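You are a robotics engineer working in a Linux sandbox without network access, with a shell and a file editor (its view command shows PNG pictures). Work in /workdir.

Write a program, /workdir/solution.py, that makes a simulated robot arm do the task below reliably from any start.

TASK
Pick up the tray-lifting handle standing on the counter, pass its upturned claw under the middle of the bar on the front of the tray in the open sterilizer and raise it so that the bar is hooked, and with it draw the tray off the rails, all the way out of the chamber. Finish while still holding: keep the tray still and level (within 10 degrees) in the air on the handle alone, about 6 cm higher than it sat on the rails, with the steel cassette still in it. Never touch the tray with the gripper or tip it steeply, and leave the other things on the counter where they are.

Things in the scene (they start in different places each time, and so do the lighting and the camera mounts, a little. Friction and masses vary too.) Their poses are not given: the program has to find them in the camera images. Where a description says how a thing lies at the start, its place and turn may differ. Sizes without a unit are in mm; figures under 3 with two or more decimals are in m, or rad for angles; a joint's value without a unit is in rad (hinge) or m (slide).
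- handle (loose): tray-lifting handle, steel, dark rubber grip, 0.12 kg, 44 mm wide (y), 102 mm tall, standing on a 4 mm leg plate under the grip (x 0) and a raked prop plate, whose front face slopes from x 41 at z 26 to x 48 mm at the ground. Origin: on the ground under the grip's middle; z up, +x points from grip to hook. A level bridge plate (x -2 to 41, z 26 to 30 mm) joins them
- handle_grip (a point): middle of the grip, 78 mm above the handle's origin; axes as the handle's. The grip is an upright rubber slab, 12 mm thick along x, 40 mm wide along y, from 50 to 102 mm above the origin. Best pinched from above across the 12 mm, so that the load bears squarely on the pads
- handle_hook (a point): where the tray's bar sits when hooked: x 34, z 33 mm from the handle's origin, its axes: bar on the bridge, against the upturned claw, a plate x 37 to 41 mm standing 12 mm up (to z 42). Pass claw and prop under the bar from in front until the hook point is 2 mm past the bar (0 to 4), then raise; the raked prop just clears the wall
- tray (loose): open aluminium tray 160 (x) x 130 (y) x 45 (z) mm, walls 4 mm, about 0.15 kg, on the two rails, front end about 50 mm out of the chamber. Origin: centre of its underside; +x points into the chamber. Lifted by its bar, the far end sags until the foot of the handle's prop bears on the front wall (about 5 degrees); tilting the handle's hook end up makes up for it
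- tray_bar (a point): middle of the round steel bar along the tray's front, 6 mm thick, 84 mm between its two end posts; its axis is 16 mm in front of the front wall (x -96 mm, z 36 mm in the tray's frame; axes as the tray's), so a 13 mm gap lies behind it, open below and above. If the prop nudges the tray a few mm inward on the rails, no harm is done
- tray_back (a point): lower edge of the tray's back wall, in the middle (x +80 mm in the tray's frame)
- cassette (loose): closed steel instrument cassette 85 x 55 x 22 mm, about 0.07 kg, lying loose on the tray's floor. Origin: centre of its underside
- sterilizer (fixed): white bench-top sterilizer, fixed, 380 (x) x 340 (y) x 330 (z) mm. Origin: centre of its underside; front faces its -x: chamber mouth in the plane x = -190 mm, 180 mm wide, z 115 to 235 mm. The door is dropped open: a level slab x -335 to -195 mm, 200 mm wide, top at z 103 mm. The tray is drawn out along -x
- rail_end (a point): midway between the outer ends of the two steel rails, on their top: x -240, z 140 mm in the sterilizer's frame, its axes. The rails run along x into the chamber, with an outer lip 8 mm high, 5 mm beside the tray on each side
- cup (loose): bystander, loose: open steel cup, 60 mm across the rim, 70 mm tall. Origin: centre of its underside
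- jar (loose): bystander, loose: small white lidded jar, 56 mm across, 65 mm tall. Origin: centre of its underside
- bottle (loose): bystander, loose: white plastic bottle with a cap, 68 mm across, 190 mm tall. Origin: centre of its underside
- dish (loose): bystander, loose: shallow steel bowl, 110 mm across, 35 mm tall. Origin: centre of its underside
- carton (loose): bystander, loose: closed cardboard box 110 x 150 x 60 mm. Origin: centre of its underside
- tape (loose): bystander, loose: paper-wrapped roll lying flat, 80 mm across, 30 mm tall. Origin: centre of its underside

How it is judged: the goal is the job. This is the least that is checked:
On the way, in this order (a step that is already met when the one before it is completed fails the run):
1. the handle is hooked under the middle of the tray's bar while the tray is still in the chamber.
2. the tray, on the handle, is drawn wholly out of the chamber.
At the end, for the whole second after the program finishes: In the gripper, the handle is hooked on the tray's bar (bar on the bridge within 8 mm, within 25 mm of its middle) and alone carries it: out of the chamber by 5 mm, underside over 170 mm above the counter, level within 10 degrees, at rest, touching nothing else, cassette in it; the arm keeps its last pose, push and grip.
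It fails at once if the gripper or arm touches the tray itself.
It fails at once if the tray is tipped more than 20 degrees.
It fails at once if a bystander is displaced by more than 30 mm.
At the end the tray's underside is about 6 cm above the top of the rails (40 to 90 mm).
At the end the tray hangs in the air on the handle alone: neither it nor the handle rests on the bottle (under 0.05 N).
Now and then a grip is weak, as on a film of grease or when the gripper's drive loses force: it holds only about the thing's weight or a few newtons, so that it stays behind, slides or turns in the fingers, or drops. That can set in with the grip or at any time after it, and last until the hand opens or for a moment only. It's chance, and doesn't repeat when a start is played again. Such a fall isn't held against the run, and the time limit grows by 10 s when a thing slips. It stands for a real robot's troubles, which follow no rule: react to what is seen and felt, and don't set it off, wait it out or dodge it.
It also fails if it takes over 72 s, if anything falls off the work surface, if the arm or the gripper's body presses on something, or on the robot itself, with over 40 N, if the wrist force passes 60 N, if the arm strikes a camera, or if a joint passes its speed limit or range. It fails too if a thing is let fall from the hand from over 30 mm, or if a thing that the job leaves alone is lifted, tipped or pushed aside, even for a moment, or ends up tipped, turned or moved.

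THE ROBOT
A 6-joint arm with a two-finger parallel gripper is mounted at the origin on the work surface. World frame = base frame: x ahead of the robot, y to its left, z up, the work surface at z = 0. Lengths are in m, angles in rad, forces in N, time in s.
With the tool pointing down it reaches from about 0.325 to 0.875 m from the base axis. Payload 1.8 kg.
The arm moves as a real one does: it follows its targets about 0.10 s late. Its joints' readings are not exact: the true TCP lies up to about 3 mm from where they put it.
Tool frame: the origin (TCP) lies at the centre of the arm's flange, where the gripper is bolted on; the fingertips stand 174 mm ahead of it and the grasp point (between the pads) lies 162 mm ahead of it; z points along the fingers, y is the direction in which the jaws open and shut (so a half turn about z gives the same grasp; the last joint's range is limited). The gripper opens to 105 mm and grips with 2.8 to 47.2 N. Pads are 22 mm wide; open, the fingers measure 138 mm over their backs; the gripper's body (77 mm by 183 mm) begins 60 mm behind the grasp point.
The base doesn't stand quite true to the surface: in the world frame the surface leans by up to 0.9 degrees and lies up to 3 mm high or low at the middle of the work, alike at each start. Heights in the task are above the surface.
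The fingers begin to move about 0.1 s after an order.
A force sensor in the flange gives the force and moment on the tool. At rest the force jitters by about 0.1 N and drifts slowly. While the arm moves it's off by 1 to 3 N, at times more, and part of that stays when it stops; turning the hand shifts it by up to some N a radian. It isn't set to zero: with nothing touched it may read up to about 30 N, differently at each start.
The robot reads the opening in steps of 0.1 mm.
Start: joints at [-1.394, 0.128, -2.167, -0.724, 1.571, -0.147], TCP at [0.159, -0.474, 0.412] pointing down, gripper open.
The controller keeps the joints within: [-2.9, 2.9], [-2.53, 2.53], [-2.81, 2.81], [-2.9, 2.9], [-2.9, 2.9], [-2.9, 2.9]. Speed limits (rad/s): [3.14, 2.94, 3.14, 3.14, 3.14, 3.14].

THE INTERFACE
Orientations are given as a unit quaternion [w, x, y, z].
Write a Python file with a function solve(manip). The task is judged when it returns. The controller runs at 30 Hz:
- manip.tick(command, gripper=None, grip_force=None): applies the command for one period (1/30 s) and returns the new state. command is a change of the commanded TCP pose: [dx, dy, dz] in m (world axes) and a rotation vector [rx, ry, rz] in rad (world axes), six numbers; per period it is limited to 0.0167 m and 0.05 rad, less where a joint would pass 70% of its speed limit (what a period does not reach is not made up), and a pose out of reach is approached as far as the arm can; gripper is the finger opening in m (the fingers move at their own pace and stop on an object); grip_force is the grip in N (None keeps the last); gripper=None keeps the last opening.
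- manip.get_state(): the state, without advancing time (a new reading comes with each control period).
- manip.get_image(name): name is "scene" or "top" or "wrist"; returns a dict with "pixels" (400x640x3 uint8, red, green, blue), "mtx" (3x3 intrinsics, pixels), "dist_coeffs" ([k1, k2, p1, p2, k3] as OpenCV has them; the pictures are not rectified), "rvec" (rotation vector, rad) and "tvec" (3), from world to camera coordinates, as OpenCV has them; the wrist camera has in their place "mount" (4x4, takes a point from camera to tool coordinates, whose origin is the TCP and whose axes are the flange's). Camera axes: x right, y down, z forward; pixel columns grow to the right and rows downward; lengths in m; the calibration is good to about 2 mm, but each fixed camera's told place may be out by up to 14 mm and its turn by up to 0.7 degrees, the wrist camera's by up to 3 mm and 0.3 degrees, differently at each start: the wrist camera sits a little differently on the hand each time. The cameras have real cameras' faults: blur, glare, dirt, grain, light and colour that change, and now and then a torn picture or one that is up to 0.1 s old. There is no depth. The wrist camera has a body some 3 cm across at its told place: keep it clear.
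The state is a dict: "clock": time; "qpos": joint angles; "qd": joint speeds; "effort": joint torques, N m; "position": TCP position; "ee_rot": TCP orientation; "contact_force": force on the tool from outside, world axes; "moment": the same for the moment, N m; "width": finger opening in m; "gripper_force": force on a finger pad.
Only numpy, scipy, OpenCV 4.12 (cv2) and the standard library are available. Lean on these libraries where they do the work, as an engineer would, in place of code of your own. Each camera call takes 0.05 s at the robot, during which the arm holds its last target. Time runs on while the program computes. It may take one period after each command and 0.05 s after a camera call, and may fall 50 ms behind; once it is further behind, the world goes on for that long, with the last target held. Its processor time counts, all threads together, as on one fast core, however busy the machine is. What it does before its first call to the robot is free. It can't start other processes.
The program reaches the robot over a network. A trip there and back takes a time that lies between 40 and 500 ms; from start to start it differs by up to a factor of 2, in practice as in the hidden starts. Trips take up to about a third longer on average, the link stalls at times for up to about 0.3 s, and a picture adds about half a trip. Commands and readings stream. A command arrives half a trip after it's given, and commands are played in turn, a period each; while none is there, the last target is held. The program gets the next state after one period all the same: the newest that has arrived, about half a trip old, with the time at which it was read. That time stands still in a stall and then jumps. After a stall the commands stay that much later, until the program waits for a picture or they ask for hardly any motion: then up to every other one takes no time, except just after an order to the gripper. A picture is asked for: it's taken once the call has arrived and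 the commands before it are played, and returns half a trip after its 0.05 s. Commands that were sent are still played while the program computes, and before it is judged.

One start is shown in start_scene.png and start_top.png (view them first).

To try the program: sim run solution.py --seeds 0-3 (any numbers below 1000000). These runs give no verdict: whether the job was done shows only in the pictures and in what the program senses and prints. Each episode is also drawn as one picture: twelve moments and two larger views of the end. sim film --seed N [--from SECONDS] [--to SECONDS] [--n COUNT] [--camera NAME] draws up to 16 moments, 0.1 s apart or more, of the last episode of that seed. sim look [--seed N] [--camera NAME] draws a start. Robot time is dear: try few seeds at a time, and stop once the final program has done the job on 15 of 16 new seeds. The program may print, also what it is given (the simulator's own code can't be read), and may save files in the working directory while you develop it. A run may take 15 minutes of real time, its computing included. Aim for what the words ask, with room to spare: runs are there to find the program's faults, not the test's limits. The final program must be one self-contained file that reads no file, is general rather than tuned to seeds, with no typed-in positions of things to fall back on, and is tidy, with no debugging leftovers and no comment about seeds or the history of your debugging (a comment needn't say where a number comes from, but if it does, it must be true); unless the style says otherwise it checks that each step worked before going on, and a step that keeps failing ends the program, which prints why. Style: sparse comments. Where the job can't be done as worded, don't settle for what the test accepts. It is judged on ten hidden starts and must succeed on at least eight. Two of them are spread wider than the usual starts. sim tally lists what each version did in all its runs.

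View /workdir/start_scene.png

View /workdir/start_top.png

```bash
cd /workdir; ls -la; sim --help; sim run --help; sim look --help; sim film --help; nproc; python3 -c "import cv2,scipy,sys;print(cv2.__version__,scipy.__version__,sys.version)"
```

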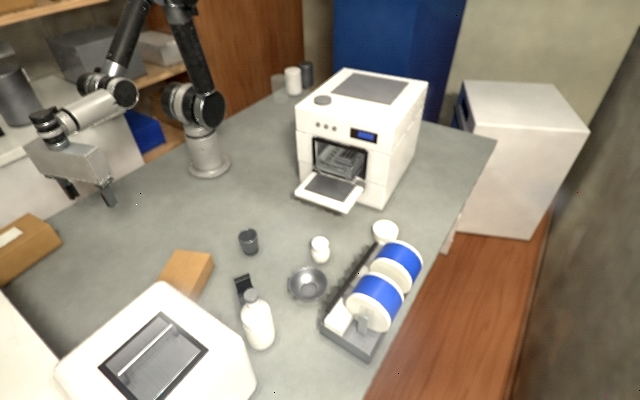

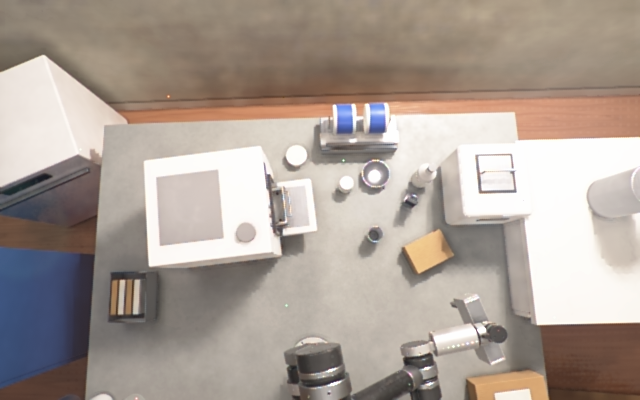

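```text
total 588
drwxr-xr-x  3 agent agent   4096 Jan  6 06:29 .
drwxr-xr-x 23 root  root    4096 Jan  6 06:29 ..
drwxr-xr-x  2 agent agent   4096 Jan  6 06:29 pics
-rw-r--r--  1 agent agent 344121 Jan  1  1970 start_scene.png
-rw-r--r--  1 agent agent 237816 Jan  1  1970 start_top.png
usage: sim [-h] {run,look,film,tally} ...

positional arguments:
  {run,look,film,tally}

options:
  -h, --help            show this help message and exit
usage: sim run [-h] [--seeds SEEDS] [--film] program

positional arguments:
  program

options:
  -h, --help     show this help message and exit
  --seeds SEEDS
  --film
usage: sim look [-h] [--seed SEED] [--camera CAMERA]

options:
  -h, --help       show this help message and exit
  --seed SEED
  --camera CAMERA
usage: sim film [-h] [--seed SEED] [--from START] [--to STOP] [--n N]
                [--camera CAMERA]

options:
  -h, --help       show this help message and exit
  --seed SEED
  --from START
  --to STOP
  --n N
  --camera CAMERA
4
4.12.0 1.16.1 3.13.15 (main, Aug  5 2026, 12:25:43) [GCC 15.3.0]
```

```bash
cd /workdir; for s in 0 1 2 3 4 5; do sim look --seed $s; done; sim look --seed 0 --camera wrist; ls -la pics
```

```text
picture: /workdir/pics/look_1.png
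picture: /workdir/pics/look_2.png
picture: /workdir/pics/look_3.png
picture: /workdir/pics/look_4.png
picture: /workdir/pics/look_5.png
picture: /workdir/pics/look_6.png
picture: /workdir/pics/look_7.png
total 2824
drwxr-xr-x 2 agent agent   4096 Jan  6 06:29 .
drwxr-xr-x 3 agent agent   4096 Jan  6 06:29 ..
-rw-r--r-- 1 agent agent 569750 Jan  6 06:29 look_1.png
-rw-r--r-- 1 agent agent 342146 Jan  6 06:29 look_2.png
-rw-r--r-- 1 agent agent 319383 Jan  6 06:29 look_3.png
-rw-r--r-- 1 agent agent 319769 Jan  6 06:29 look_4.png
-rw-r--r-- 1 agent agent 318449 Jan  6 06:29 look_5.png
-rw-r--r-- 1 agent agent 597185 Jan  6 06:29 look_6.png
-rw-r--r-- 1 agent agent 403599 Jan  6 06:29 look_7.png
```

```bash
cd /workdir; python3 -c "
import cv2,numpy as np
I=[cv2.imread(f'pics/look_{i}.png') for i in range(1,8)]
print([i.shape for i in I])
cv2.imwrite('m.png',np.vstack([np.hstack(I[0:2]),np.hstack(I[2:4]),np.hstack(I[4:6])]))
"
```

View /workdir/m.png

View /workdir/pics/look_7.png

```text
[(400, 640, 3), (400, 640, 3), (400, 640, 3), (400, 640, 3), (400, 640, 3), (400, 640, 3), (400, 640, 3)]
```

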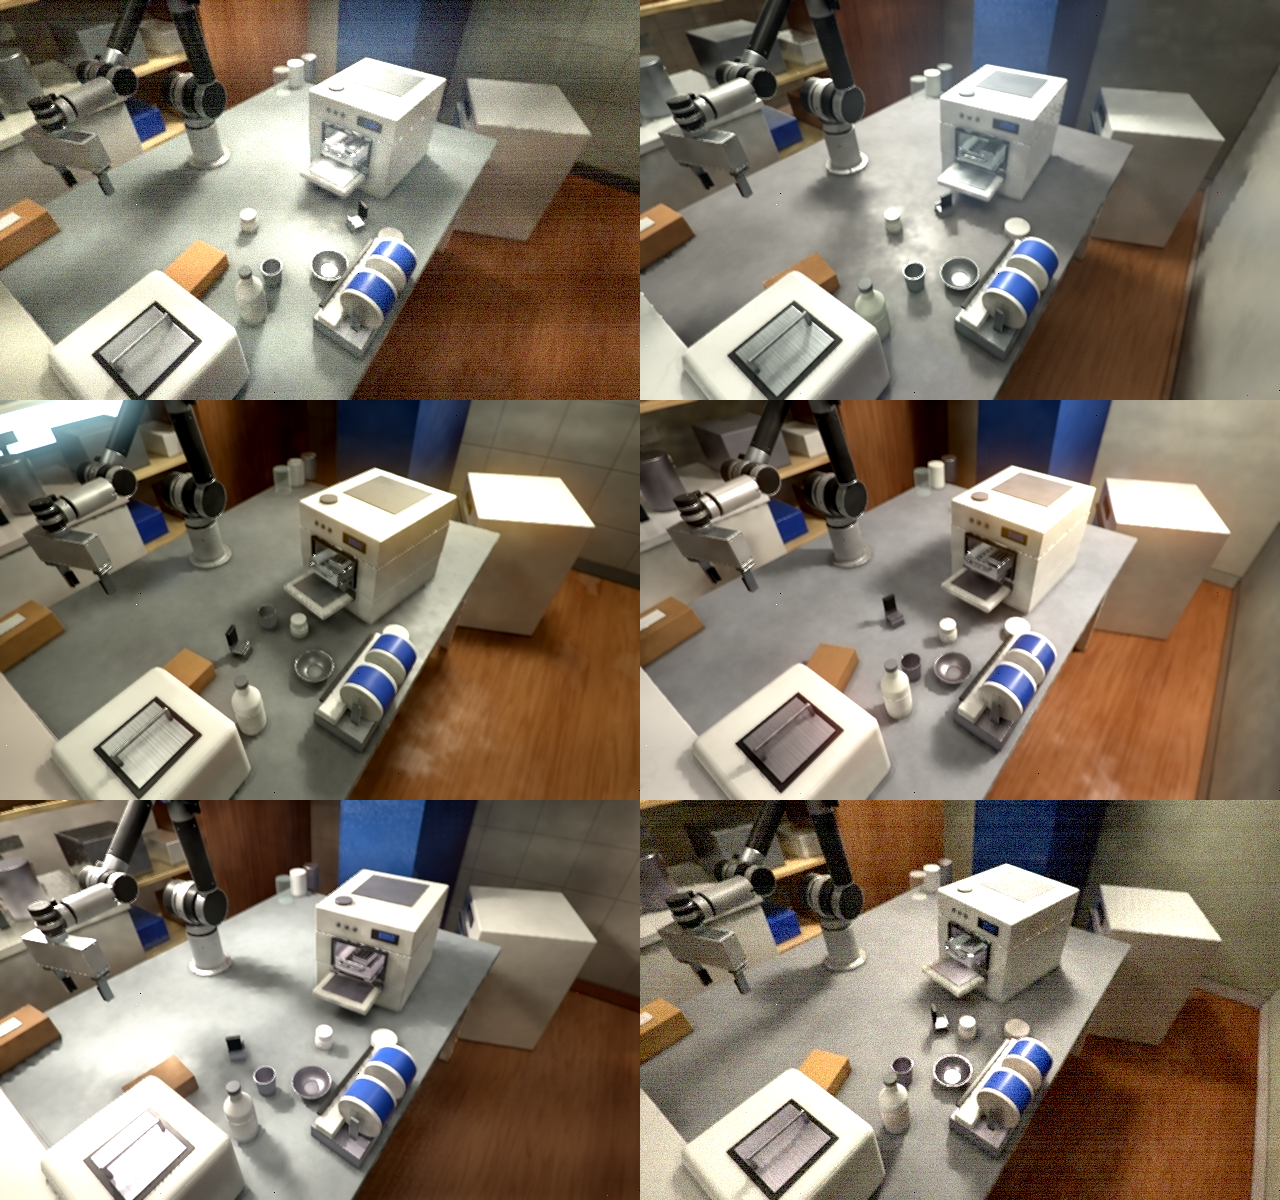

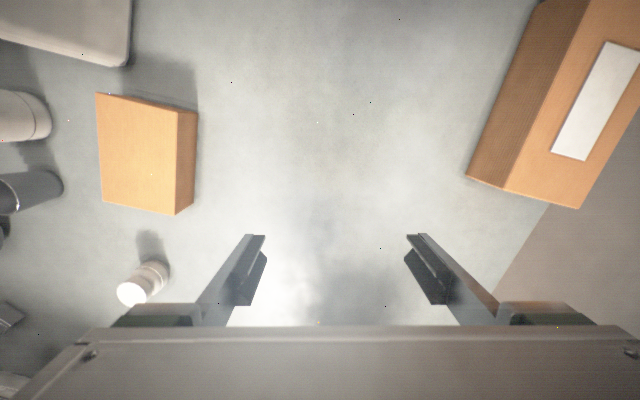

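```bash
cd /workdir; mkdir -p d; cat > probe.py <<'E'
import numpy as np, pickle, time
def solve(m):
    np.set_printoptions(precision=4,suppress=True)
    s=m.get_state(); print(s)
    out={}
    for n in ('scene','top','wrist'):
        im=m.get_image(n); out[n]=im
        print(n,{k:v for k,v in im.items() if k!='pixels'}, m.get_state()['clock'])
    for i in range(25):
        s=m.tick([0,0,0.002 if i<10 else 0,0,0,0]); print(s['clock'],s['position'],s['contact_force'])
    pickle.dump((s,out),open(f'd/p_{time.time():.0f}.pkl','wb'))
E
sim run probe.py --seeds 0; ls d
```

```text
seed 0: ran (2.63 s)
  peaks (forces smoothed over 0.04 s; joint_speed as a share of its limit): {'wrist_N': 0.53, 'joint_speed': 0.07}
  printed:
    {'clock': 0.0, 'qpos': array([-1.3937,  0.1288, -2.1679, -0.7237,  1.5708, -0.1467]), 'qd': array([ 0.0014, -0.0008, -0.0032,  0.0003, -0.0021, -0.0001]), 'effort': array([  0.0727, -16.8776,  19.1575,  -3.2819,  -0.0022,   0.0018]), 'position': array([ 0.1591, -0.4738,  0.4116]), 'ee_rot': array([-0.0008,  0.8118, -0.5839, -0.0008]), 'contact_force': array([  6.5282,  12.484 , -20.9066]), 'moment': array([ 0.4129, -0.0228,  0.1159]), 'gripper_force': 0.0, 'width': 0.105376}
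    scene {'mtx': array([[337.83,   0.  , 316.53],
           [  0.  , 336.92, 192.51],
           [  0.  ,   0.  ,   1.  ]]), 'dist_coeffs': array([ 0.057, -0.05 ,  0.   ,  0.   ,  0.   ]), 'rvec': array([ 2.2016,  0.6975, -0.3213]), 'tvec': array([-0.4503, -0.1305,  1.4362])} 0.125
    top {'mtx': array([[393.66,   0.  , 311.07],
           [  0.  , 392.64, 201.75],
           [  0.  ,   0.  ,   1.  ]]), 'dist_coeffs': array([-0.0514,  0.0538, -0.0002,  0.0007, -0.0175]), 'rvec': array([ 2.1171, -2.1433,  0.2028]), 'tvec': array([-0.0289,  0.5956,  1.4269])} 0.275
    wrist {'mtx': array([[224.6667,   0.    , 319.2333],
           [  0.    , 240.3   , 198.4333],
           [  0.    ,   0.    ,   1.    ]]), 'dist_coeffs': array([0., 0., 0., 0., 0.]), 'mount': array([[-0.0001, -0.9544, -0.2987,  0.0836],
           [ 1.    , -0.0004,  0.0009, -0.0122],
           [-0.001 , -0.2987,  0.9544,  0.0207],
           [ 0.    ,  0.    ,  0.    ,  1.    ]])} 0.425
    0.4583 [ 0.1591 -0.4738  0.4116] [  6.6081  12.2758 -20.7749]
    0.4917 [ 0.1591 -0.4738  0.4116] [  6.455   12.6664 -21.0424]
    0.525 [ 0.1591 -0.4738  0.4116] [  6.4964  12.4756 -21.1162]
    0.5583 [ 0.1591 -0.474   0.4119] [  5.9465  12.8774 -21.5279]
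    0.5917 [ 0.1592 -0.4744  0.4126] [  6.0588  12.8522 -21.6569]
    0.625 [ 0.1592 -0.4747  0.4133] [  6.2502  12.4653 -21.7273]
    0.6583 [ 0.1593 -0.4749  0.4144] [  6.2641  12.7056 -21.5878]
    0.6917 [ 0.1593 -0.475   0.4162] [  5.7841  12.8189 -21.7825]
    0.725 [ 0.1593 -0.4749  0.4184] [  6.2571  12.2736 -21.9354]
    0.7583 [ 0.1592 -0.4748  0.4209] [  5.6702  12.2552 -21.1991]
    0.7917 [ 0.1592 -0.4746  0.4235] [  6.2692  13.0965 -21.6028]
    0.825 [ 0.1592 -0.4745  0.4259] [  6.0731  12.4934 -21.2728]
    0.8583 [ 0.1592 -0.4743  0.4283] [  6.7713  11.6225 -21.2834]
    0.8917 [ 0.1591 -0.4742  0.4306] [  6.3957  12.3368 -21.5706]
    0.925 [ 0.1591 -0.4741  0.4324] [  6.5279  12.4729 -21.4854]
    0.9583 [ 0.1591 -0.474   0.4336] [  6.1656  12.4513 -20.7169]
    0.9917 [ 0.1591 -0.4739  0.4341] [  6.7401  12.7436 -21.1327]
    1.025 [ 0.1591 -0.4739  0.434 ] [  7.4355  12.8481 -21.7366]
    1.0583 [ 0.1591 -0.4738  0.4338] [  6.4298  12.6654 -21.7185]
    1.0917 [ 0.1591 -0.4738  0.4337] [  6.7037  12.8251 -21.3975]
    1.125 [ 0.1591 -0.4738  0.4337] [  6.4711  12.4813 -21.4383]
    1.1583 [ 0.1591 -0.4738  0.4337] [  6.5708  12.2362 -21.6274]
    1.1917 [ 0.1591 -0.4738  0.4337] [  6.4108  12.3437 -21.2996]
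    1.225 [ 0.1591 -0.4738  0.4337] [  6.7897  12.3829 -21.1598]
    1.2583 [ 0.1591 -0.4738  0.4337] [  6.7674  12.5229 -21.4065]
seed 0 drawn, picture: /workdir/pics/film_1_0.png
1 run
p_1799217014.pkl
```

```bash
cd /workdir; for s in $(seq 0 15); do f=$(sim look --seed $s --camera top | awk '{print $2}'); cp $f d/top_$s.png; done; python3 -c "
import cv2,numpy as np,pickle,glob
s,o=pickle.load(open(glob.glob('d/p_*')[0],'rb'))
t=o['top'];R=cv2.Rodrigues(t['rvec'])[0];print(-R.T@t['tvec'],R)
R2=cv2.Rodrigues(o['scene']['rvec'])[0];print(-R2.T@o['scene']['tvec'])
I=[cv2.resize(cv2.imread(f'd/top_{i}.png')[100:320,120:500],None,fx=1.3,fy=1.3,interpolation=cv2.INTER_CUBIC) for i in range(16)]
cv2.imwrite('m.png',np.vstack([np.hstack(I[i:i+4]) for i in range(0,16,4)]))
for uv,z in (((411,200),.05),((315,205),.1),((265,205),.33),((424,172),.15),((374,234),0.05)):
  x=cv2.undistortPoints(np.array([[uv]],float),t['mtx'],t['dist_coeffs'])[0,0];d=R.T@np.r_[x,1];c=-R.T@t['tvec'];print(c+d*(z-c[2])/d[2])
"
```

View /workdir/m.png

```text
[ 0.32799851 -0.02207842  1.51117775] [[-0.01298333 -0.9998888   0.00733577]
 [-0.9835112   0.01144653 -0.1804846 ]
 [ 0.18038057 -0.0095581  -0.98355045]]
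[ 1.04386585 -0.6925553   0.84459394]
[ 0.59831209 -0.41548373  0.05      ]
[ 0.57458234 -0.04993796  0.1       ]
[0.53616335 0.10690937 0.33      ]
[ 0.6816506  -0.44164128  0.15      ]
[ 0.47071203 -0.26921294  0.05      ]
```

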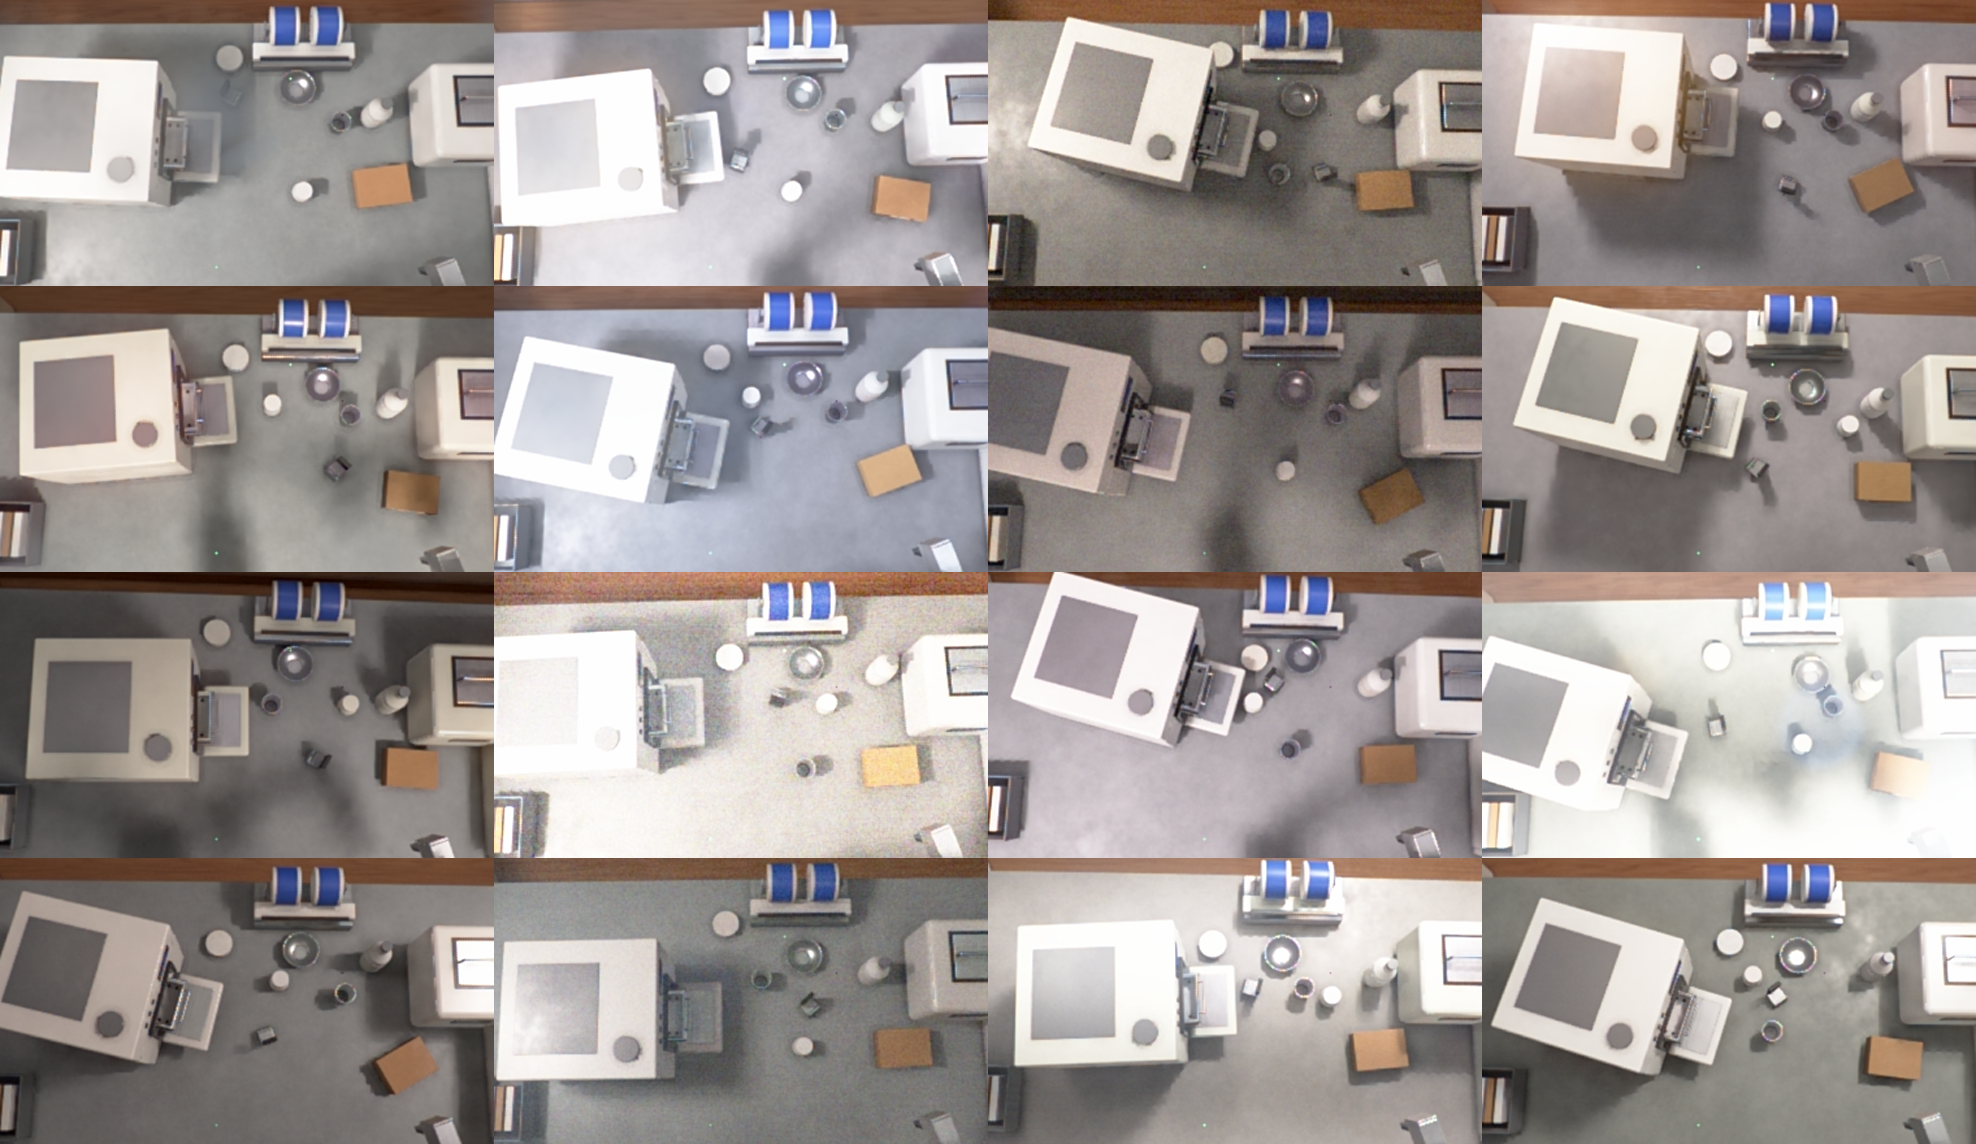

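```bash
cd /workdir; cat > probe.py <<'E'
import numpy as np, pickle, time
from scipy.spatial.transform import Rotation as Rot
def rot(s): return Rot.from_quat(np.roll(s['ee_rot'],-1))
def down(y): return Rot.from_euler('z',y)*Rot.from_euler('x',np.pi)
def solve(m):
    np.set_printoptions(precision=4,suppress=True)
    s=m.get_state(); P=s['position'].copy(); R=rot(s); log=[]; out=[]
    for n in ('scene','top','top'): out.append((n,m.get_image(n),m.get_state()))
    for p,y in (((0.45,-0.38,0.45),-0.3),((0.58,-0.25,0.45),0),((0.55,-0.1,0.46),0),((0.48,-0.06,0.44),0)):
        p=np.array(p); dv=(down(y)*R.inv()).as_rotvec(); dp=p-P
        n=int(30*max(np.linalg.norm(dp)/0.2,np.linalg.norm(dv)/0.7,0.8)); u=np.linspace(0,1,n+1); w=np.diff(u**3*(10-15*u+6*u*u))
        for k in list(w)+[0]*20:
            s=m.tick(np.r_[dp,dv]*k); log.append(s)
        P=p;R=down(y)
        im=m.get_image('wrist'); s=m.get_state(); out.append(('wrist',im,s))
        print(s['clock'],s['position']-P,(rot(s)*R.inv()).as_rotvec(),s['qpos'],s['contact_force'])
    pickle.dump((log,out),open(f'd/s_{time.time():.2f}.pkl','wb'))
E
sim run probe.py --seeds 0-3; ls d/s_*; python3 -c "
import cv2,numpy as np,pickle,glob
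rows=[]
for f in sorted(glob.glob('d/s_*')):
  l,o=pickle.load(open(f,'rb'));rows.append(np.hstack([x[1]['pixels'][...,::-1] for x in o[4:]]))
cv2.imwrite('m.png',np.vstack(rows))"
```

View /workdir/m.png

```text
seed 0: ran (9.1 s)
  peaks (forces smoothed over 0.04 s; joint_speed as a share of its limit): {'wrist_N': 1.63, 'joint_speed': 0.23}
  printed:
    2.7833 [-0.0001 -0.0005  0.0007] [-0.0007 -0.0017 -0.0005] [-0.8264  0.2691 -1.8375 -0.5375  1.5716 -0.5259] [ -2.0335   9.9235 -21.5601]
    4.5167 [0.0005 0.0004 0.0002] [ 0.0003 -0.0011  0.0016] [-0.5221  0.3665 -1.6985 -0.495   1.5716 -0.5237] [ -4.6372   7.3592 -21.2811]
    6.1417 [ 0.     -0.0001  0.0011] [ 0.     -0.0025  0.0001] [-0.3112  0.1854 -1.9109 -0.5279  1.5716 -0.3113] [ -3.9719   7.491  -21.0846]
    7.7667 [ 0.0001 -0.      0.0012] [ 0.     -0.0028  0.0003] [-0.2762  0.035  -2.1597 -0.6266  1.5716 -0.2764] [ -3.6003   7.5748 -21.0259]
seed 1: ran (9.17 s)
  peaks (forces smoothed over 0.04 s; joint_speed as a share of its limit): {'wrist_N': 1.63, 'joint_speed': 0.23}
  printed:
    2.825 [-0.0001 -0.0005  0.0007] [-0.0007 -0.0017 -0.0005] [-0.8264  0.2691 -1.8375 -0.5375  1.5716 -0.5259] [ 4.2653 -6.1899 -5.4921]
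    4.5583 [0.0005 0.0004 0.0002] [ 0.0003 -0.0011  0.0017] [-0.522   0.3665 -1.6985 -0.495   1.5716 -0.5237] [ 3.6075 -4.3164 -5.4317]
    6.1917 [ 0.     -0.      0.0011] [ 0.     -0.0024  0.0002] [-0.3111  0.1854 -1.9109 -0.5279  1.5716 -0.3113] [ 4.0774 -4.622  -5.4727]
    7.825 [ 0.0001 -0.0001  0.0011] [ 0.0001 -0.0027  0.0003] [-0.2762  0.0351 -2.1597 -0.6266  1.5716 -0.2764] [ 4.4289 -4.4588 -5.145 ]
seed 2: ran (9.2 s)
  peaks (forces smoothed over 0.04 s; joint_speed as a share of its limit): {'wrist_N': 1.63, 'joint_speed': 0.23}
  printed:
    2.8417 [-0.0001 -0.0005  0.0007] [-0.0007 -0.0017 -0.0005] [-0.8264  0.2691 -1.8375 -0.5375  1.5716 -0.5259] [ -0.589   -2.8804 -17.7445]
    4.5833 [0.0005 0.0004 0.0002] [ 0.0003 -0.0011  0.0017] [-0.5221  0.3665 -1.6985 -0.495   1.5716 -0.5237] [ -1.044   -2.1045 -17.4736]
    6.2167 [ 0.     -0.      0.0011] [ 0.     -0.0025  0.0002] [-0.3111  0.1854 -1.9109 -0.5279  1.5716 -0.3113] [ -0.5897  -2.4568 -17.6651]
    7.8583 [ 0.0001 -0.0001  0.0011] [ 0.0001 -0.0026  0.0003] [-0.2762  0.0352 -2.1597 -0.6266  1.5716 -0.2764] [ -1.0401  -2.0174 -17.4669]
seed 3: ran (9.1 s)
  peaks (forces smoothed over 0.04 s; joint_speed as a share of its limit): {'wrist_N': 1.63, 'joint_speed': 0.23}
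  printed:
    2.7833 [-0.0001 -0.0005  0.0007] [-0.0007 -0.0017 -0.0005] [-0.8264  0.2691 -1.8375 -0.5375  1.5716 -0.5259] [3.5208 0.3441 0.2015]
    4.5083 [0.0005 0.0004 0.0002] [ 0.0003 -0.0011  0.0016] [-0.5221  0.3665 -1.6985 -0.495   1.5716 -0.5237] [ 3.0834 -0.0399  0.5599]
    6.1417 [ 0.     -0.0001  0.0011] [ 0.     -0.0024  0.0001] [-0.3112  0.1854 -1.9109 -0.5279  1.5716 -0.3113] [ 4.0477 -0.0532  0.1957]
    7.7667 [ 0.0001 -0.      0.0012] [ 0.     -0.0028  0.0003] [-0.2762  0.0349 -2.1598 -0.6266  1.5716 -0.2764] [ 4.1699 -0.3542  0.3382]
seed 0 drawn, picture: /workdir/pics/film_5_0.png
seed 1 drawn, picture: /workdir/pics/film_5_1.png
seed 2 drawn, picture: /workdir/pics/film_5_2.png
seed 3 drawn, picture: /workdir/pics/film_5_3.png
4 run
d/s_1799217119.62.pkl
d/s_1799217120.18.pkl
d/s_1799217120.26.pkl
d/s_1799217120.46.pkl
```

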